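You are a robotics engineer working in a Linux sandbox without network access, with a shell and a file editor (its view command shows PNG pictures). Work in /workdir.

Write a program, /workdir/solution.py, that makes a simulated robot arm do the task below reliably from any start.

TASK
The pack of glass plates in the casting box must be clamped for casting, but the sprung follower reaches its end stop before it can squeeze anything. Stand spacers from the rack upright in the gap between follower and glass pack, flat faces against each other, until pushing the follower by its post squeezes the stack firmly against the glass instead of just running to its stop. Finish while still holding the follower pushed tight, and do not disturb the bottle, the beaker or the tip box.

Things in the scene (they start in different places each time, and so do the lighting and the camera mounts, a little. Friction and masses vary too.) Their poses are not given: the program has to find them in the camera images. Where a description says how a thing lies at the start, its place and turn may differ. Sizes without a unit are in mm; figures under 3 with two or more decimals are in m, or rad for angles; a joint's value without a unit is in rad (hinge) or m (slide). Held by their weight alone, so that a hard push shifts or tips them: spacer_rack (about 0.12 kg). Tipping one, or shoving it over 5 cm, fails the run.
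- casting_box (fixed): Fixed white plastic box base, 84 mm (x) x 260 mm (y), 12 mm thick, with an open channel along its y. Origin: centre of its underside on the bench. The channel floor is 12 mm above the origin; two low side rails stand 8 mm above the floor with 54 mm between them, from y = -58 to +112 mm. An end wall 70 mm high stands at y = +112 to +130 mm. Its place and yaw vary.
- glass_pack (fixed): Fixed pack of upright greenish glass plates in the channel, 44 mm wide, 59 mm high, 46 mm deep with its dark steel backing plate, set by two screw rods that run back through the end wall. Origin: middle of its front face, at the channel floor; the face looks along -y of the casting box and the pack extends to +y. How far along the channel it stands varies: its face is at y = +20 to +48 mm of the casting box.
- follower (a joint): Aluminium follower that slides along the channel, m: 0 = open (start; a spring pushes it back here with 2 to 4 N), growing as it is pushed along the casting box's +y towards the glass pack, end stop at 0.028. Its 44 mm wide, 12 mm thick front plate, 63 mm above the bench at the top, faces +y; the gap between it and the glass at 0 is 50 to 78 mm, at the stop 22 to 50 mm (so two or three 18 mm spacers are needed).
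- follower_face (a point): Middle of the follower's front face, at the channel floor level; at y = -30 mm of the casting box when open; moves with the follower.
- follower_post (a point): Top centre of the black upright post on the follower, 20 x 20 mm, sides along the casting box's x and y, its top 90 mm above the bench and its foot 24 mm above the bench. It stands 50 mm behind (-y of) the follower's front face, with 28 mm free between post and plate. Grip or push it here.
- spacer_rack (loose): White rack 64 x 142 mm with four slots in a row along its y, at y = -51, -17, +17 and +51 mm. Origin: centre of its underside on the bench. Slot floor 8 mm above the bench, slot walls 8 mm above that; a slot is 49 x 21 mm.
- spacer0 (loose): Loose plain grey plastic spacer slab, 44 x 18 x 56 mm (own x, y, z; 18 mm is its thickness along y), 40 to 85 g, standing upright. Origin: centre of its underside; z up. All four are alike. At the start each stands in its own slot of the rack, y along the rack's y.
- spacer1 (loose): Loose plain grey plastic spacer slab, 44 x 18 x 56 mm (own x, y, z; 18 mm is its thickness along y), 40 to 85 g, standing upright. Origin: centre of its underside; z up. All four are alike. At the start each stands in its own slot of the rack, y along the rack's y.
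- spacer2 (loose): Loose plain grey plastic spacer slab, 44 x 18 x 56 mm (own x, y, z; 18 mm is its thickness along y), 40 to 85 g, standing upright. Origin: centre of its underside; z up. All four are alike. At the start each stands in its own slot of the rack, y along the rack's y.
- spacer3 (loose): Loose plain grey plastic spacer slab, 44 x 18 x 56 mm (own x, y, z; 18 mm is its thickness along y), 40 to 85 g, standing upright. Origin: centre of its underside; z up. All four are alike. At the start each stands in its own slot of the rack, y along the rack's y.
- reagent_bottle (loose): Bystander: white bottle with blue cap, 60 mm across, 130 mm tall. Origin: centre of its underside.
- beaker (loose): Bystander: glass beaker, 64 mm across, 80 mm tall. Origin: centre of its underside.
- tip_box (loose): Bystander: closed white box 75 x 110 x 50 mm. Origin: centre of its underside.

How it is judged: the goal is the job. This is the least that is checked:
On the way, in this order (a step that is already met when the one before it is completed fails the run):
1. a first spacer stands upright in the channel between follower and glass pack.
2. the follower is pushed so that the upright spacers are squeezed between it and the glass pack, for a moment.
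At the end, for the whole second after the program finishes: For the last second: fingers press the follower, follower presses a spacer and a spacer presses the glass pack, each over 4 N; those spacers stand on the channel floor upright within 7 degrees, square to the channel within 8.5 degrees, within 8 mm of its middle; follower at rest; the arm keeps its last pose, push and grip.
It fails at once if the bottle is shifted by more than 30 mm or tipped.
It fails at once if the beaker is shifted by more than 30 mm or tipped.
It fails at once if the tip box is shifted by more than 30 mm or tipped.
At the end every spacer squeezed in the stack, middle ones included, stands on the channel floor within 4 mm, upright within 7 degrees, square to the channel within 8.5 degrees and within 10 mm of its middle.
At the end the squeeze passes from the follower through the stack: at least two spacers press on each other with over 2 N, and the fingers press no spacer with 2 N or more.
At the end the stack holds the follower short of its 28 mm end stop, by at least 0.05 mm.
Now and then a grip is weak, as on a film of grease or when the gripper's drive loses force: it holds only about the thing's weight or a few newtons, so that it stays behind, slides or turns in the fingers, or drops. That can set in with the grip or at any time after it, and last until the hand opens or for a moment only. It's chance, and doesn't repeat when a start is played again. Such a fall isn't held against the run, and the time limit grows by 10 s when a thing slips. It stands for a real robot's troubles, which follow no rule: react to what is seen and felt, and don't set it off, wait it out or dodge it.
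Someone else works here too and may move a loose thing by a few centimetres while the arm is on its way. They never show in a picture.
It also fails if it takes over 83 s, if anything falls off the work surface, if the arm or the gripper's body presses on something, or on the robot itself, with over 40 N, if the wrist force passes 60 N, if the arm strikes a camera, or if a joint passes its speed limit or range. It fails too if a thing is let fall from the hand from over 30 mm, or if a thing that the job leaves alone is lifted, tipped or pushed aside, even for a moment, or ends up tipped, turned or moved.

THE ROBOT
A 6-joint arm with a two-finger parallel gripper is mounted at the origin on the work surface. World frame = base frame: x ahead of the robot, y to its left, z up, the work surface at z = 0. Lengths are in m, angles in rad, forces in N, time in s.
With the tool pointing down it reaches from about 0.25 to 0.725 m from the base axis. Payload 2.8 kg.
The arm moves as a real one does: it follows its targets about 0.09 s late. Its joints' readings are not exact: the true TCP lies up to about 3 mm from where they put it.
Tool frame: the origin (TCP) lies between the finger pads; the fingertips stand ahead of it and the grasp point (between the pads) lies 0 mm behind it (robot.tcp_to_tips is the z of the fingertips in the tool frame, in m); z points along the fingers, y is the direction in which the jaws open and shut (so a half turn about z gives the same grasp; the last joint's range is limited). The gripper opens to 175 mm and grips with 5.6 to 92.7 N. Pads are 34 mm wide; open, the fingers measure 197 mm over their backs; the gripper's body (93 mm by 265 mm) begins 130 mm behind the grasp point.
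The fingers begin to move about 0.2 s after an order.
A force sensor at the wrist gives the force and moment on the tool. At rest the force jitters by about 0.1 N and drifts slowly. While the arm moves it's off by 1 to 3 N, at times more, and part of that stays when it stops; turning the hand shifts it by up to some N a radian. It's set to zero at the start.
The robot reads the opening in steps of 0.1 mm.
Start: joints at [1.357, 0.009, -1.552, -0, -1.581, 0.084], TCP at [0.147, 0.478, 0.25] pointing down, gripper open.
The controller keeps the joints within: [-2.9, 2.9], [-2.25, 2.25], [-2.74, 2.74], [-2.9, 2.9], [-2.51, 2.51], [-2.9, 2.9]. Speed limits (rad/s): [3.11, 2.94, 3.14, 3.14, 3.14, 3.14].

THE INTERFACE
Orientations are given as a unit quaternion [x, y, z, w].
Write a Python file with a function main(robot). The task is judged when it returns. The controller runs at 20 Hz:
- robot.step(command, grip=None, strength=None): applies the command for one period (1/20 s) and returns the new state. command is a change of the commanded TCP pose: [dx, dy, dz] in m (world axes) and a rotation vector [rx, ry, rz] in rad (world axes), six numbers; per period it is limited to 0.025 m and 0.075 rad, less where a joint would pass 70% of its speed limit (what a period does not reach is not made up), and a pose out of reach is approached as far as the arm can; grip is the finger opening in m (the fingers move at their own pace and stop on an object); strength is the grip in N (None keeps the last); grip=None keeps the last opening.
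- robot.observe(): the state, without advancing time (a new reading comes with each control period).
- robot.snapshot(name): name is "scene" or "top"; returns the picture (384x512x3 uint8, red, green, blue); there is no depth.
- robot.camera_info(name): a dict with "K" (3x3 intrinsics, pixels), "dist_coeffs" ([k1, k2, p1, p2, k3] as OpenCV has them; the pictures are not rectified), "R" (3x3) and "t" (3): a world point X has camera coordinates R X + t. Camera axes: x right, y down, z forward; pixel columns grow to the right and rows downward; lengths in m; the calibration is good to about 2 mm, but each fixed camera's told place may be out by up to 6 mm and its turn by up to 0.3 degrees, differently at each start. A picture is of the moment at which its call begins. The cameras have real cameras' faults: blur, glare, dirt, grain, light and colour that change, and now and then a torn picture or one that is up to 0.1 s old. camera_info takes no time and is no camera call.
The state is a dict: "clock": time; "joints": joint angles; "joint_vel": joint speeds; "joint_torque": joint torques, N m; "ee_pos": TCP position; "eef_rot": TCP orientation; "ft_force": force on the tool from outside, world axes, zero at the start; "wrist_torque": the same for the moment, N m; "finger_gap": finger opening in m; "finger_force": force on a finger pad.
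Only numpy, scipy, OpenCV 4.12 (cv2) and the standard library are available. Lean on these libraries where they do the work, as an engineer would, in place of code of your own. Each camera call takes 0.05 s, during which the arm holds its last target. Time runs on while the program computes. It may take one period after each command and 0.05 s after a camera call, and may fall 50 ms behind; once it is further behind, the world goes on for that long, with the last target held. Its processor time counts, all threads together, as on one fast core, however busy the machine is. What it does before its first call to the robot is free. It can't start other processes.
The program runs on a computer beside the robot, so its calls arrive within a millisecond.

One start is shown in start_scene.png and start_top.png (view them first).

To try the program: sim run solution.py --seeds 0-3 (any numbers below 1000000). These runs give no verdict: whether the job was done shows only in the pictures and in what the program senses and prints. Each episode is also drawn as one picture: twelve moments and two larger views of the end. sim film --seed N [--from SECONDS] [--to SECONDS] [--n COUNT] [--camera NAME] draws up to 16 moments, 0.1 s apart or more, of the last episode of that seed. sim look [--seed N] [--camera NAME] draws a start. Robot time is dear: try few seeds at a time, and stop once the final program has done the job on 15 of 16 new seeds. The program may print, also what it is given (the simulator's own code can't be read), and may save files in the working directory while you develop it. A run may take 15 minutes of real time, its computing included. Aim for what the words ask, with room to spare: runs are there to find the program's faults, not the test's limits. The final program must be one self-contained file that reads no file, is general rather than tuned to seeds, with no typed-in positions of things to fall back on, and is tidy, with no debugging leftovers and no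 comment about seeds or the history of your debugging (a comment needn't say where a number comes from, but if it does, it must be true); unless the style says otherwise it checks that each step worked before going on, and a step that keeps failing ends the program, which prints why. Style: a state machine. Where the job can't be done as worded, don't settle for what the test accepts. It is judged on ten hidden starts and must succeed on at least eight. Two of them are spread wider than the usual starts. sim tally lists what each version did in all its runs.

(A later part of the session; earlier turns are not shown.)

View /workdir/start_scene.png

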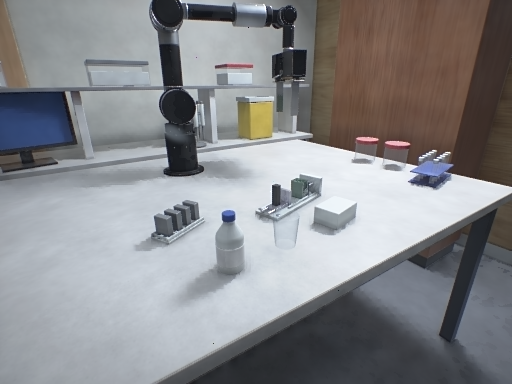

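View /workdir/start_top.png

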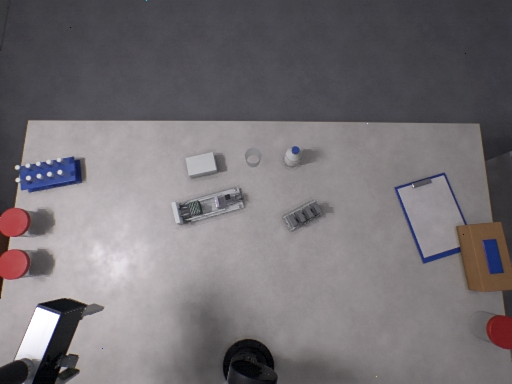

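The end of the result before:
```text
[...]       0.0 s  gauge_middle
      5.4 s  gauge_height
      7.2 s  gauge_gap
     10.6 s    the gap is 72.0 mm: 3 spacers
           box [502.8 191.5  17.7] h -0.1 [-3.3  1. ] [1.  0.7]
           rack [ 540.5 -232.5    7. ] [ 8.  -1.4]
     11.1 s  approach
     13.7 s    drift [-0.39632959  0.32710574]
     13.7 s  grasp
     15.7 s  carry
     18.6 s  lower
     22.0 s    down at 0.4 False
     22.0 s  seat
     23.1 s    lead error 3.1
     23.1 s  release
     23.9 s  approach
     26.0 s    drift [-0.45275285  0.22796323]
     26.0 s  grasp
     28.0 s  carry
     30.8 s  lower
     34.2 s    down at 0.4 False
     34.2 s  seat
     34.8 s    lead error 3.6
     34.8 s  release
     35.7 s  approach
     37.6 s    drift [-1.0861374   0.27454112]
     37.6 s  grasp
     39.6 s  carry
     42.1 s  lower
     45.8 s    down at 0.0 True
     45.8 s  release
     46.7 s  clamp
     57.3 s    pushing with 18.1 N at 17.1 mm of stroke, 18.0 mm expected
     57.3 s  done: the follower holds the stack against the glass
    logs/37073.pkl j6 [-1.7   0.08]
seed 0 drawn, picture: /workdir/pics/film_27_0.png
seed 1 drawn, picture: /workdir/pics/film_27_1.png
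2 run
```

View /workdir/pics/film_27_0.png

```bash
cd /workdir; sim tally; cat > plot.py <<'E'
import pickle,sys,numpy as np
from scipy.spatial.transform import Rotation as Ro
d=pickle.load(open('logs/%s.pkl'%sys.argv[1],'rb'));L=d['log'];b=d['box']
c,s=np.cos(b[2]),np.sin(b[2]);T=np.array([[c,-s,0],[s,c,0],[0,0,1]])
tip=L[:,1:4]+Ro.from_quat(L[:,4:8]).apply([.017,0,.011]);tip=(tip-[b[0],b[1],d['h']])@T*1e3
np.set_printoptions(precision=2,suppress=True,linewidth=200,threshold=100000)
A=np.c_[L[:,0],tip,L[:,8:11]@T,L[:,11]*1e3,L[:,12]]
for a in sys.argv[2:]:
    t0,t1,k=map(float,a.split(','));print(A[(A[:,0]>=t0)&(A[:,0]<=t1)][::int(k)])
E
python3 plot.py 37073 4.3,10.6,2 14.5,16.3,1 20.5,23.5,1 47,58,3
```

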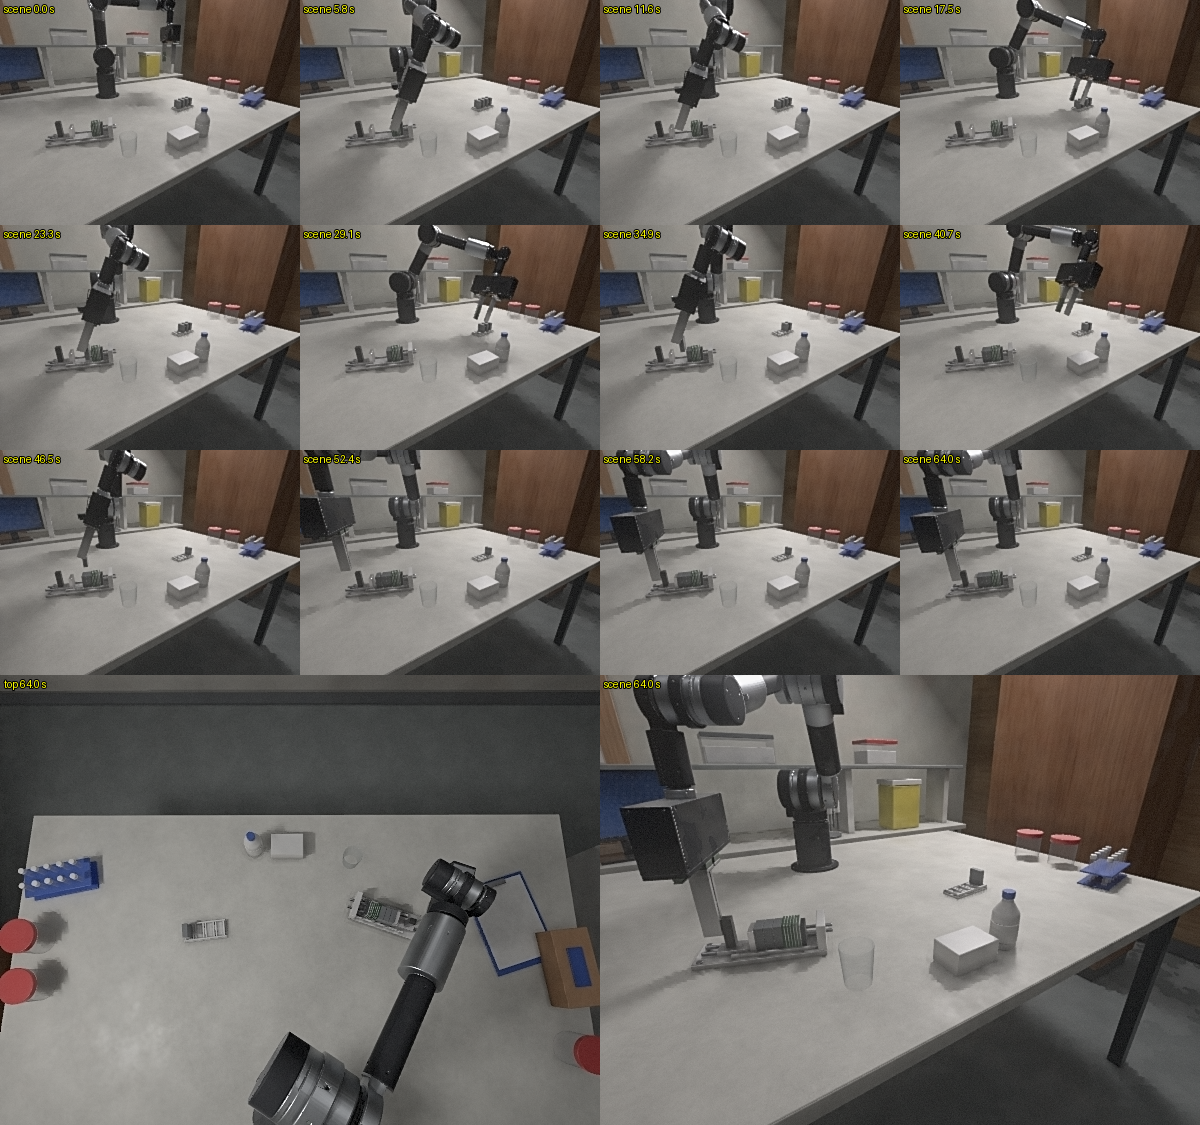

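```text
version 1, collect.py: 4 runs, on seeds 0-3; peak wrist force 0 N, highest fall 0 mm, largest shift of a thing to be left alone 0 mm
version 2, collect.py: 20 runs, on seeds 4-23; peak wrist force 0 N, highest fall 0 mm, largest shift of a thing to be left alone 0 mm
version 3, exp1.py: 1 runs, on seeds 1; peak wrist force 22 N, highest fall 0 mm, largest shift of a thing to be left alone 0 mm
version 4, dev.py: 2 runs, on seeds 0-1; peak wrist force 29 N, highest fall 0 mm, largest shift of a thing to be left alone 3 mm
The program as it stands hasn't run.
[[ 4.32 -1.18 78.08 57.17  0.3   0.38  0.09 84.    0.  ]
 [ 4.42 -1.15 78.11 57.17  0.25  0.33  0.03 84.    0.  ]
 [ 4.52 -1.19 78.08 57.17  0.24  0.36 -0.08 84.    0.  ]
 [ 4.62 -1.17 78.09 57.17  0.18  0.32 -0.12 78.54  0.  ]
 [ 4.72 -1.17 78.1  57.17  0.17  0.43 -0.16 56.59  0.  ]
 [ 4.82  0.03 78.15 57.21 -0.53 -0.91 -0.43 43.99  6.87]
 [ 4.92  0.01 78.16 57.23 -0.39 -1.13  0.22 43.99  5.99]
 [ 5.02  0.01 78.16 57.18 -0.5  -1.1   0.27 43.99  5.99]
 [ 5.12  0.01 78.18 57.2   0.21 -1.45 -0.02 43.79 30.01]
 [ 5.22  0.03 78.15 57.2   0.13 -1.41  0.01 43.79 29.99]
 [ 5.32 -0.07 78.3  57.11  0.59  0.34  0.12 47.36  0.  ]
 [ 5.42 -0.19 78.48 57.06  0.42  0.31  0.21 49.66  0.  ]
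 [ 5.52 -1.05 78.15 57.46  0.47  0.48 -0.97 49.98  0.  ]
 [ 5.62 -2.25 77.41 63.37 -0.19  0.61 -0.87 49.98  0.  ]
 [ 5.72 -1.01 77.46 72.49 -0.18  1.16  0.44 49.98  0.  ]
 [ 5.82  0.11 75.3  77.35  0.09  0.03  0.32 49.98  0.  ]
 [ 5.92  0.29 73.69 77.87  0.05  0.41 -0.25 49.98  0.  ]
 [ 6.02  0.31 73.27 77.9   0.04  0.63 -0.2  44.52  0.  ]
 [ 6.12  0.29 73.09 77.92  0.13  0.58 -0.06 22.58  0.  ]
 [ 6.22  0.29 72.94 77.94  0.02  0.67  0.06 11.55  0.  ]
 [ 6.32  0.31 72.83 77.97 -0.12  0.66 -0.12 10.18  0.  ]
 [ 6.42  0.29 72.77 77.95 -0.09  0.64 -0.01  9.98  0.  ]
 [ 6.52  0.27 72.76 77.94 -0.12  0.61 -0.02  9.98  0.  ]
 [ 6.62  0.21 72.61 77.72  0.08  0.77  0.17  9.98  0.  ]
 [ 6.72 -0.55 71.98 76.5  -0.43  0.02  0.28  9.98  0.  ]
 [ 6.82 -0.52 71.96 74.88  0.47  0.59 -0.3   9.98  0.  ]
 [ 6.92 -0.34 72.02 73.51  0.26  0.63 -0.13  9.98  0.  ]
 [ 7.02 -0.18 72.06 72.36  0.62  0.2   0.19  9.98  0.  ]
 [ 7.12 -0.1  72.1  71.31  0.1   0.66  0.49  9.98  0.17]
 [ 7.22 -0.03 71.73 70.86  0.36 -1.    2.05  9.98  1.04]
 [ 7.32  0.02 71.53 70.86 -0.18  1.11  0.35  9.98  0.36]
 [ 7.42  0.24 68.11 72.74  0.27  2.29 -0.25  9.98  0.  ]
 [ 7.52 -0.83 56.63 75.39 -0.31  0.46  0.98  9.98  0.  ]
 [ 7.62 -0.59 44.89 75.87 -0.09 -0.46 -0.27  9.98  0.  ]
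 [ 7.72 -0.49 37.86 75.57  0.36 -1.04  0.36  9.98  0.  ]
 [ 7.82 -0.1  37.08 75.44  0.46  0.31  0.67  9.98  0.  ]
 [ 7.92  0.22 37.27 75.32 -0.04  0.22  0.27  9.98  0.  ]
 [ 8.02  0.92 37.61 74.68  0.6   0.35  0.87  9.98  0.  ]
 [ 8.12  0.93 37.58 72.38  0.33  0.47  0.57  9.98  0.  ]
 [ 8.22  0.55 37.4  69.2   0.5   0.56 -0.45  9.98  0.  ]
 [ 8.32  0.28 37.54 66.14  0.05  0.15 -0.14  9.98  0.  ]
 [ 8.42 -0.05 37.75 64.36  0.2   0.48 -0.11  9.98  0.  ]
 [ 8.52 -0.02 37.93 64.22  0.08  0.5   0.18  9.98  0.  ]
 [ 8.62 -0.02 38.07 64.19  0.18  0.42  0.08  9.98  0.  ]
 [ 8.72 -0.13 38.62 64.04  0.63 -0.57  0.54  9.98  0.62]
 [ 8.82 -0.06 38.72 63.89 -0.14 -3.21  5.75  9.98  3.01]
 [ 8.92 -0.04 38.65 63.88 -0.33 -1.19  6.11  9.98  2.11]
 [ 9.02  0.27 36.47 60.28  0.19  1.34  0.24  9.98  0.  ]
 [ 9.12 -0.51 28.17 53.44 -0.06  0.51  0.11  9.98  0.  ]
 [ 9.22 -1.03 18.77 47.59  0.37 -0.21 -0.14  9.98  0.  ]
 [ 9.32 -0.96 13.16 44.76  0.28 -0.42 -0.65  9.98  0.  ]
 [ 9.42 -0.34 12.39 44.81  0.28  0.7   0.01  9.98  0.  ]
 [ 9.52  0.07 12.6  45.14  0.25  0.45  0.16  9.98  0.  ]
 [ 9.62  0.37 12.   45.45  0.35  0.74  0.43  9.98  0.  ]
 [ 9.72  0.22 10.65 45.42  0.41  0.5   0.28  9.98  0.  ]
 [ 9.82  0.13  9.25 45.37  0.18  0.4   0.34  9.98  0.  ]
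 [ 9.92  0.12  7.95 45.37 -0.05  0.54 -0.06  9.98  0.  ]
 [10.02  0.09  6.7  45.33  0.23  0.51 -0.2   9.98  0.  ]
 [10.12  0.1   5.48 45.33  0.32  0.27  0.12  9.98  0.  ]
 [10.22  0.1   4.26 45.32  0.59  0.02  0.04  9.98  0.  ]
 [10.32  0.05  3.06 45.29  0.47  0.16  0.08  9.98  0.  ]
 [10.42  0.08  1.86 45.3   0.36  0.41  0.07  9.98  0.  ]
 [10.52  0.13  0.81 45.26 -0.44  4.15  1.22  9.98  1.94]]
[[  14.54 -102.07 -469.15   68.81    0.5     0.5     0.66   68.04    0.  ]
 [  14.59 -101.95 -469.12   67.58    0.56    0.58    0.31   68.04    0.  ]
 [  14.64 -102.12 -469.     65.93    0.35    0.59    0.62   68.04    0.  ]
 [  14.69 -102.33 -468.87   64.09    0.38    0.21    0.1    68.04    0.  ]
 [  14.74 -102.45 -468.79   62.36    0.24    0.12    0.28   68.04    0.  ]
 [  14.79 -102.51 -468.72   60.67    0.46    0.02    0.07   68.04    0.  ]
 [  14.84 -102.51 -468.72   59.14    0.48    0.59    0.22   68.04    0.  ]
 [  14.89 -102.47 -468.7    57.64    0.32    0.3     0.09   68.04    0.  ]
 [  14.94 -102.48 -468.68   56.11   -0.09    0.36    0.03   68.04    0.  ]
 [  14.99 -102.43 -468.67   54.62    0.32    0.05    0.31   68.04    0.  ]
 [  15.04 -102.4  -468.62   53.1     0.21    0.21    0.06   68.04    0.  ]
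 [  15.09 -102.42 -468.63   51.61    0.17   -0.11    0.43   68.04    0.  ]
 [  15.14 -102.42 -468.64   50.15    0.24    0.04    0.23   68.04    0.  ]
 [  15.19 -102.61 -468.62   48.85    0.28    0.2    -0.65   68.04    0.  ]
 [  15.24 -102.86 -468.62   48.12    0.37    0.45   -0.72   68.04    0.  ]
 [  15.29 -102.93 -468.7    47.95    0.27    0.45   -0.47   68.04    0.  ]
 [  15.34 -102.91 -468.8    47.97    0.38    0.27   -0.45   68.04    0.  ]
 [  15.39 -102.91 -468.84   47.98    0.32    0.25   -0.27   68.04    0.  ]
 [  15.44 -102.91 -468.85   47.99    0.44    0.26   -0.05   68.04    0.  ]
 [  15.49 -102.93 -468.88   47.98    0.42    0.22   -0.22   62.48    0.  ]
 [  15.54 -102.97 -468.88   47.95    0.42    0.22   -0.27   52.4     0.  ]
 [  15.59 -102.94 -468.93   47.97   -0.17    0.38    0.87   43.47   30.11]
 [  15.64 -102.9  -468.95   48.02    0.17    0.43    0.28   43.47   30.  ]
 [  15.69 -102.89 -468.95   48.02    0.34    0.44    0.3    43.47   30.  ]
 [  15.74 -102.94 -468.92   47.98    0.23    0.51    0.36   43.47   30.  ]
 [  15.79 -102.89 -468.93   47.98    0.39    0.32   -0.01   43.47   30.  ]
 [  15.84 -103.46 -468.87   48.69    1.06    0.11   -3.46   43.47   30.  ]
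 [  15.89 -104.69 -468.68   51.78   -0.07    0.38   -3.74   43.47   30.  ]
 [  15.94 -105.07 -468.57   57.61    0.38   -0.09   -2.62   43.47   30.  ]
 [  15.99 -104.68 -468.87   65.7    -0.08    0.12   -1.76   43.47   30.  ]
 [  16.04 -103.92 -469.31   75.07    0.31    0.08   -1.71   43.47   30.  ]
 [  16.09 -103.3  -469.73   84.8    -0.37   -0.17   -0.94   43.47   30.  ]
 [  16.14 -102.85 -470.08   94.23   -0.23    0.12   -0.37   43.47   30.  ]
 [  16.19 -102.69 -470.24  102.82    0.02    0.3    -0.19   43.47   30.  ]
 [  16.24 -102.67 -470.31  110.37    0.56    1.15    0.11   43.47   30.  ]
 [  16.29 -102.61 -470.36  116.63    0.49    0.42    0.82   43.47   30.  ]]
[[20.54  0.08 21.47 79.47  0.62  0.26 -0.21 43.47 30.  ]
 [20.59  0.07 21.47 78.2   0.22 -0.13 -0.5  43.47 30.  ]
 [20.64  0.05 21.49 76.95  0.06  0.22 -0.51 43.47 30.  ]
 [20.69  0.1  21.48 75.73 -0.02  0.06 -0.24 43.47 30.  ]
 [20.74  0.07 21.53 74.47 -0.    0.26 -0.51 43.47 30.  ]
 [20.79  0.08 21.53 73.22  0.18  0.38 -0.32 43.47 30.  ]
 [20.84  0.07 21.52 71.95  0.29  0.13 -0.72 43.47 30.  ]
 [20.89  0.09 21.52 70.72 -0.06 -0.11 -0.96 43.47 30.  ]
 [20.94  0.08 21.5  69.49  0.3   0.47 -0.81 43.47 30.  ]
 [20.99  0.1  21.53 68.23  0.55  0.34 -0.8  43.47 30.  ]
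 [21.04  0.1  21.54 66.98  0.11  0.26 -0.51 43.47 30.  ]
 [21.09  0.05 21.52 65.68  0.32 -0.03 -0.7  43.47 30.  ]
 [21.14  0.1  21.54 64.48  0.27  0.25 -1.15 43.47 30.  ]
 [21.19  0.08 21.55 63.22  0.61  0.27 -0.99 43.47 30.  ]
 [21.24  0.08 21.57 61.97  0.33  0.32 -0.73 43.47 30.  ]
 [21.29  0.08 21.56 60.72  0.57  0.66 -0.71 43.47 30.  ]
 [21.34  0.07 21.55 59.46  0.26  0.47 -0.69 43.47 30.  ]
 [21.39  0.07 21.54 58.2   0.08  0.4  -0.52 43.47 30.  ]
 [21.44  0.04 21.54 57.03  0.26  0.21 -0.9  43.47 30.  ]
 [21.49 -0.04 21.51 56.14  0.07  0.54 -1.01 43.47 30.  ]
 [21.54 -0.11 21.51 55.55  0.39  0.47 -0.78 43.47 30.  ]
 [21.59 -0.02 21.53 55.21  0.54  0.3  -0.6  43.47 30.  ]
 [21.64  0.05 21.52 54.88  0.49  0.38 -0.48 43.47 30.  ]
 [21.69  0.11 21.57 54.56  0.3   0.46 -0.4  43.47 30.  ]
 [21.74  0.16 21.62 54.21  0.17  0.39 -0.54 43.47 30.  ]
 [21.79  0.12 21.59 53.79  0.68  0.51 -0.6  43.47 30.  ]
 [21.84  0.11 21.57 53.39  0.45  0.54 -0.42 43.47 30.  ]
 [21.89  0.1  21.58 52.97  0.11  0.32 -0.57 43.47 30.  ]
 [21.94  0.12 21.6  52.57  0.14  0.31 -0.7  43.47 30.  ]
 [21.99  0.11 21.36 52.41 -1.44  0.48  4.99 43.47 30.01]
 [22.04  0.19 21.27 52.43 -1.16  0.78  5.34 43.47 30.01]
 [22.09  0.14 21.24 52.4  -1.23  0.9   5.38 43.47 30.01]
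 [22.14  0.14 21.27 52.39 -1.16  0.91  5.41 43.47 30.01]
 [22.19  0.16 21.27 52.42 -1.15  0.85  5.45 43.47 30.01]
 [22.24  0.17 21.25 52.4  -1.2   0.79  5.45 43.47 30.01]
 [22.29  0.15 21.25 52.41 -1.19  0.78  5.47 43.47 30.01]
 [22.34  0.15 21.27 52.4  -1.15  0.83  5.44 43.47 30.  ]
 [22.39  0.18 21.24 52.41 -0.96  0.82  5.25 43.47 30.  ]
 [22.44  0.15 21.25 52.4  -1.09  0.83  6.29 43.47 30.01]
 [22.49  0.26 21.31 52.38 -1.83  0.38  8.   43.47 30.01]
 [22.54  0.39 21.62 52.42 -0.94 -0.24  6.94 43.47 30.01]
 [22.59  0.48 21.94 52.43 -0.35 -0.79  6.74 43.47 30.01]
 [22.64  0.57 22.33 52.41 -0.51 -0.98  6.49 43.47 30.01]
 [22.69  0.69 22.74 52.43  0.01 -1.05  6.07 43.47 30.01]
 [22.74  0.77 23.21 52.42  0.07 -1.02  5.58 43.47 30.01]
 [22.79  0.85 23.66 52.44  0.24 -0.86  5.48 43.47 30.01]
 [22.84  0.87 24.1  52.42  0.33 -0.73  5.31 43.47 30.01]
 [22.89  0.93 24.58 52.4   0.62 -0.6   4.89 43.47 30.01]
 [22.94  0.94 25.09 52.44  0.62 -0.2   2.55 43.47 30.01]
 [22.99  0.92 25.83 52.48  0.64 -0.19  1.28 43.47 30.  ]
 [23.04  0.59 26.46 52.55  2.03 -8.22 -1.21 43.47 30.  ]
 [23.09 -0.02 26.41 52.58  0.12 -5.92 -1.09 43.47 30.  ]
 [23.14 -0.03 26.37 52.54 -0.42 -2.85 -0.71 43.47 30.  ]
 [23.19  0.04 26.3  52.6   0.73  0.02 -0.33 43.47 30.  ]
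 [23.24 -0.01 26.35 52.55  0.77 -0.58  0.36 43.47 30.  ]
 [23.29 -0.03 26.36 52.55  1.14 -0.87  1.05 43.47 30.  ]
 [23.34 -0.25 26.58 52.4   0.06  0.61  0.09 48.93  0.  ]
 [23.39 -0.42 26.74 52.34  0.26  0.54  0.01 53.55  0.  ]
 [23.44 -0.33 26.62 52.52  0.4   0.47  0.01 55.12  0.  ]
 [23.49 -0.28 26.56 52.76  0.2   0.13 -0.24 55.65  0.  ]]
[[ 47.04  -0.91 -30.26 109.35   0.15   2.35   0.17  28.56   0.  ]
 [ 47.19  -1.81 -60.54 115.46  -0.24   0.08   0.32   2.1    0.  ]
 [ 47.34  -1.36 -88.37 113.85   0.51  -2.8    2.94   0.42   0.  ]
 [ 47.49  -2.02 -99.57 103.62  -0.01  -2.41  -1.21   0.42   0.  ]
 [ 47.64  -1.23 -97.72 101.19   0.27  -0.19  -0.12   0.42   0.  ]
 [ 47.79  -0.24 -96.17 101.23   0.58   0.56   0.41   0.42   0.  ]
 [ 47.94   0.2  -95.77 100.59   0.49   0.17   0.43   0.42   0.  ]
 [ 48.09   2.08 -95.89  98.43   0.97  -0.39   0.95   0.42   0.  ]
 [ 48.24   0.92 -95.79  92.04   0.18  -0.02   0.14   0.42   0.  ]
 [ 48.39   0.39 -95.8   86.22   0.41   0.5   -0.05   0.42   0.  ]
 [ 48.54   0.23 -95.77  80.86   0.42   0.2    0.46   0.42   0.  ]
 [ 48.69   0.15 -95.78  75.55   0.32   0.21  -0.18   0.42   0.  ]
 [ 48.84   0.14 -95.75  70.27   0.28   0.04   0.58   0.42   0.  ]
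 [ 48.99   0.13 -95.76  65.03   0.36   0.2    0.29   0.42   0.  ]
 [ 49.14   0.08 -95.76  59.75   0.27  -0.18   0.54   0.42   0.  ]
 [ 49.29  -0.23 -95.6   55.26   0.26   0.24  -0.47   0.42   0.  ]
 [ 49.44  -0.14 -95.62  54.93   0.35   0.01  -0.18   0.42   0.  ]
 [ 49.59  -0.16 -95.61  54.92   0.27  -0.1   -0.18   0.42   0.  ]
 [ 49.74  -0.19 -95.62  54.9    0.29  -0.13  -0.04   0.42   0.  ]
 [ 49.89  -0.19 -95.6   54.9    0.26  -0.07  -0.1    0.42   0.  ]
 [ 50.04  -0.07 -95.19  54.91   0.34  -0.06   0.21   0.42   0.  ]
 [ 50.19  -0.34 -93.5   54.5    0.12   0.02   0.14   0.42   0.  ]
 [ 50.34  -0.22 -91.87  54.45   0.18   0.41   0.22   0.42   0.  ]
 [ 50.49  -0.02 -90.51  54.96   0.34   0.06   0.7    0.42   0.  ]
 [ 50.64   0.04 -89.26  55.19   0.26  -0.1    0.46   0.42   0.  ]
 [ 50.79   0.04 -88.29  55.27   0.33  -1.9    0.06   0.42   1.05]
 [ 50.94   0.04 -88.31  55.25   0.35  -1.88   0.08   0.42   0.9 ]
 [ 51.09   0.04 -88.23  55.23   0.3   -2.43   0.06   0.42   1.09]
 [ 51.24  -0.   -86.77  55.22   0.28  -2.22  -1.13   0.42   1.16]
 [ 51.39   0.03 -84.73  55.27   0.17  -2.3   -0.82   0.42   1.22]
 [ 51.54   0.03 -82.78  55.28   0.14  -2.67  -1.02   0.42   1.28]
 [ 51.69   0.03 -80.95  55.27   0.14  -2.81  -1.31   0.42   1.4 ]
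 [ 51.84  -0.01 -79.13  55.24   0.16  -3.02  -0.78   0.42   1.46]
 [ 51.99   0.   -77.3   55.26  -0.05  -2.8   -1.29   0.42   1.51]
 [ 52.14   0.   -75.53  55.27  -0.15  -3.16  -1.35   0.42   1.59]
 [ 52.29  -0.02 -73.74  55.25  -0.35  -3.34  -1.5    0.42   1.67]
 [ 52.44  -0.01 -72.2   55.27  -0.29  -2.95  -1.69   0.42   1.7 ]
 [ 52.59  -0.01 -71.46  55.25  -0.29  -5.68  -2.05   0.42   2.83]
 [ 52.74  -0.05 -71.42  55.26  -0.26  -9.57  -2.67   0.42   4.9 ]
 [ 52.89   0.   -71.41  55.29   0.24  -7.9   -2.93   0.42   4.1 ]
 [ 53.04  -0.01 -71.47  55.27   0.25  -4.63  -2.45   0.42   2.4 ]
 [ 53.19  -0.03 -71.42  55.26   0.44  -5.7   -2.54   0.42   2.92]
 [ 53.34  -0.03 -71.46  55.28   0.37  -5.74  -2.46   0.42   2.94]
 [ 53.49  -0.04 -71.45  55.25   0.36  -5.69  -2.39   0.42   2.94]
 [ 53.64  -0.04 -71.43  55.27   0.03  -5.83  -2.45   0.42   3.01]
 [ 53.79  -0.02 -71.44  55.26  -0.27  -5.94  -2.3    0.42   3.09]
 [ 53.94   0.01 -71.45  55.28  -0.58  -6.28  -2.25   0.42   3.17]
 [ 54.09  -0.   -71.45  55.27  -0.8   -6.51  -2.14   0.42   3.25]
 [ 54.24  -0.01 -71.43  55.28  -1.33  -9.09  -2.14   0.42   4.68]
 [ 54.39  -0.01 -71.42  55.27  -1.53  -9.89  -2.03   0.42   5.01]
 [ 54.54  -0.03 -71.39  55.25  -2.01 -13.81  -1.99   0.42   7.02]
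 [ 54.69   0.03 -71.39  55.31  -2.15 -14.09  -1.98   0.42   7.13]
 [ 54.84   0.02 -71.37  55.28  -2.34 -15.23  -2.16   0.42   7.71]
 [ 54.99   0.02 -71.4   55.29  -2.   -15.33  -1.19   0.42   7.78]
 [ 55.14  -0.02 -71.39  55.24  -2.08 -15.67  -1.5    0.42   7.99]
 [ 55.29   0.01 -71.38  55.27  -2.32 -16.04  -1.69   0.42   8.18]
 [ 55.44  -0.02 -71.4   55.25  -1.32 -16.53  -2.85   0.42   8.41]
 [ 55.59  -0.03 -71.38  55.27  -0.3  -16.94  -3.78   0.42   8.6 ]
 [ 55.74   0.   -71.42  55.31  -0.34 -17.14  -3.6    0.42   8.74]
 [ 55.89  -0.02 -71.4   55.27  -0.38 -17.5   -3.62   0.42   8.87]
 [ 56.04  -0.03 -71.4   55.27  -0.38 -17.55  -3.43   0.42   8.98]
 [ 56.19  -0.04 -71.39  55.27  -0.34 -17.75  -3.37   0.42   9.09]
 [ 56.34  -0.03 -71.39  55.26  -0.45 -18.01  -3.3    0.42   9.19]
 [ 56.49  -0.02 -71.41  55.27  -0.4  -18.2   -3.26   0.42   9.28]
 [ 56.64  -0.02 -71.44  55.29  -0.38 -18.25  -3.3    0.42   9.3 ]
 [ 56.79  -0.04 -71.4   55.25  -0.41 -18.23  -3.31   0.42   9.3 ]
 [ 56.94  -0.01 -71.4   55.28  -0.38 -18.21  -3.22   0.42   9.3 ]
 [ 57.09  -0.03 -71.39  55.27  -0.35 -18.22  -3.35   0.42   9.3 ]
 [ 57.24   0.01 -71.39  55.3   -0.42 -18.27  -3.32   0.42   9.3 ]]
```

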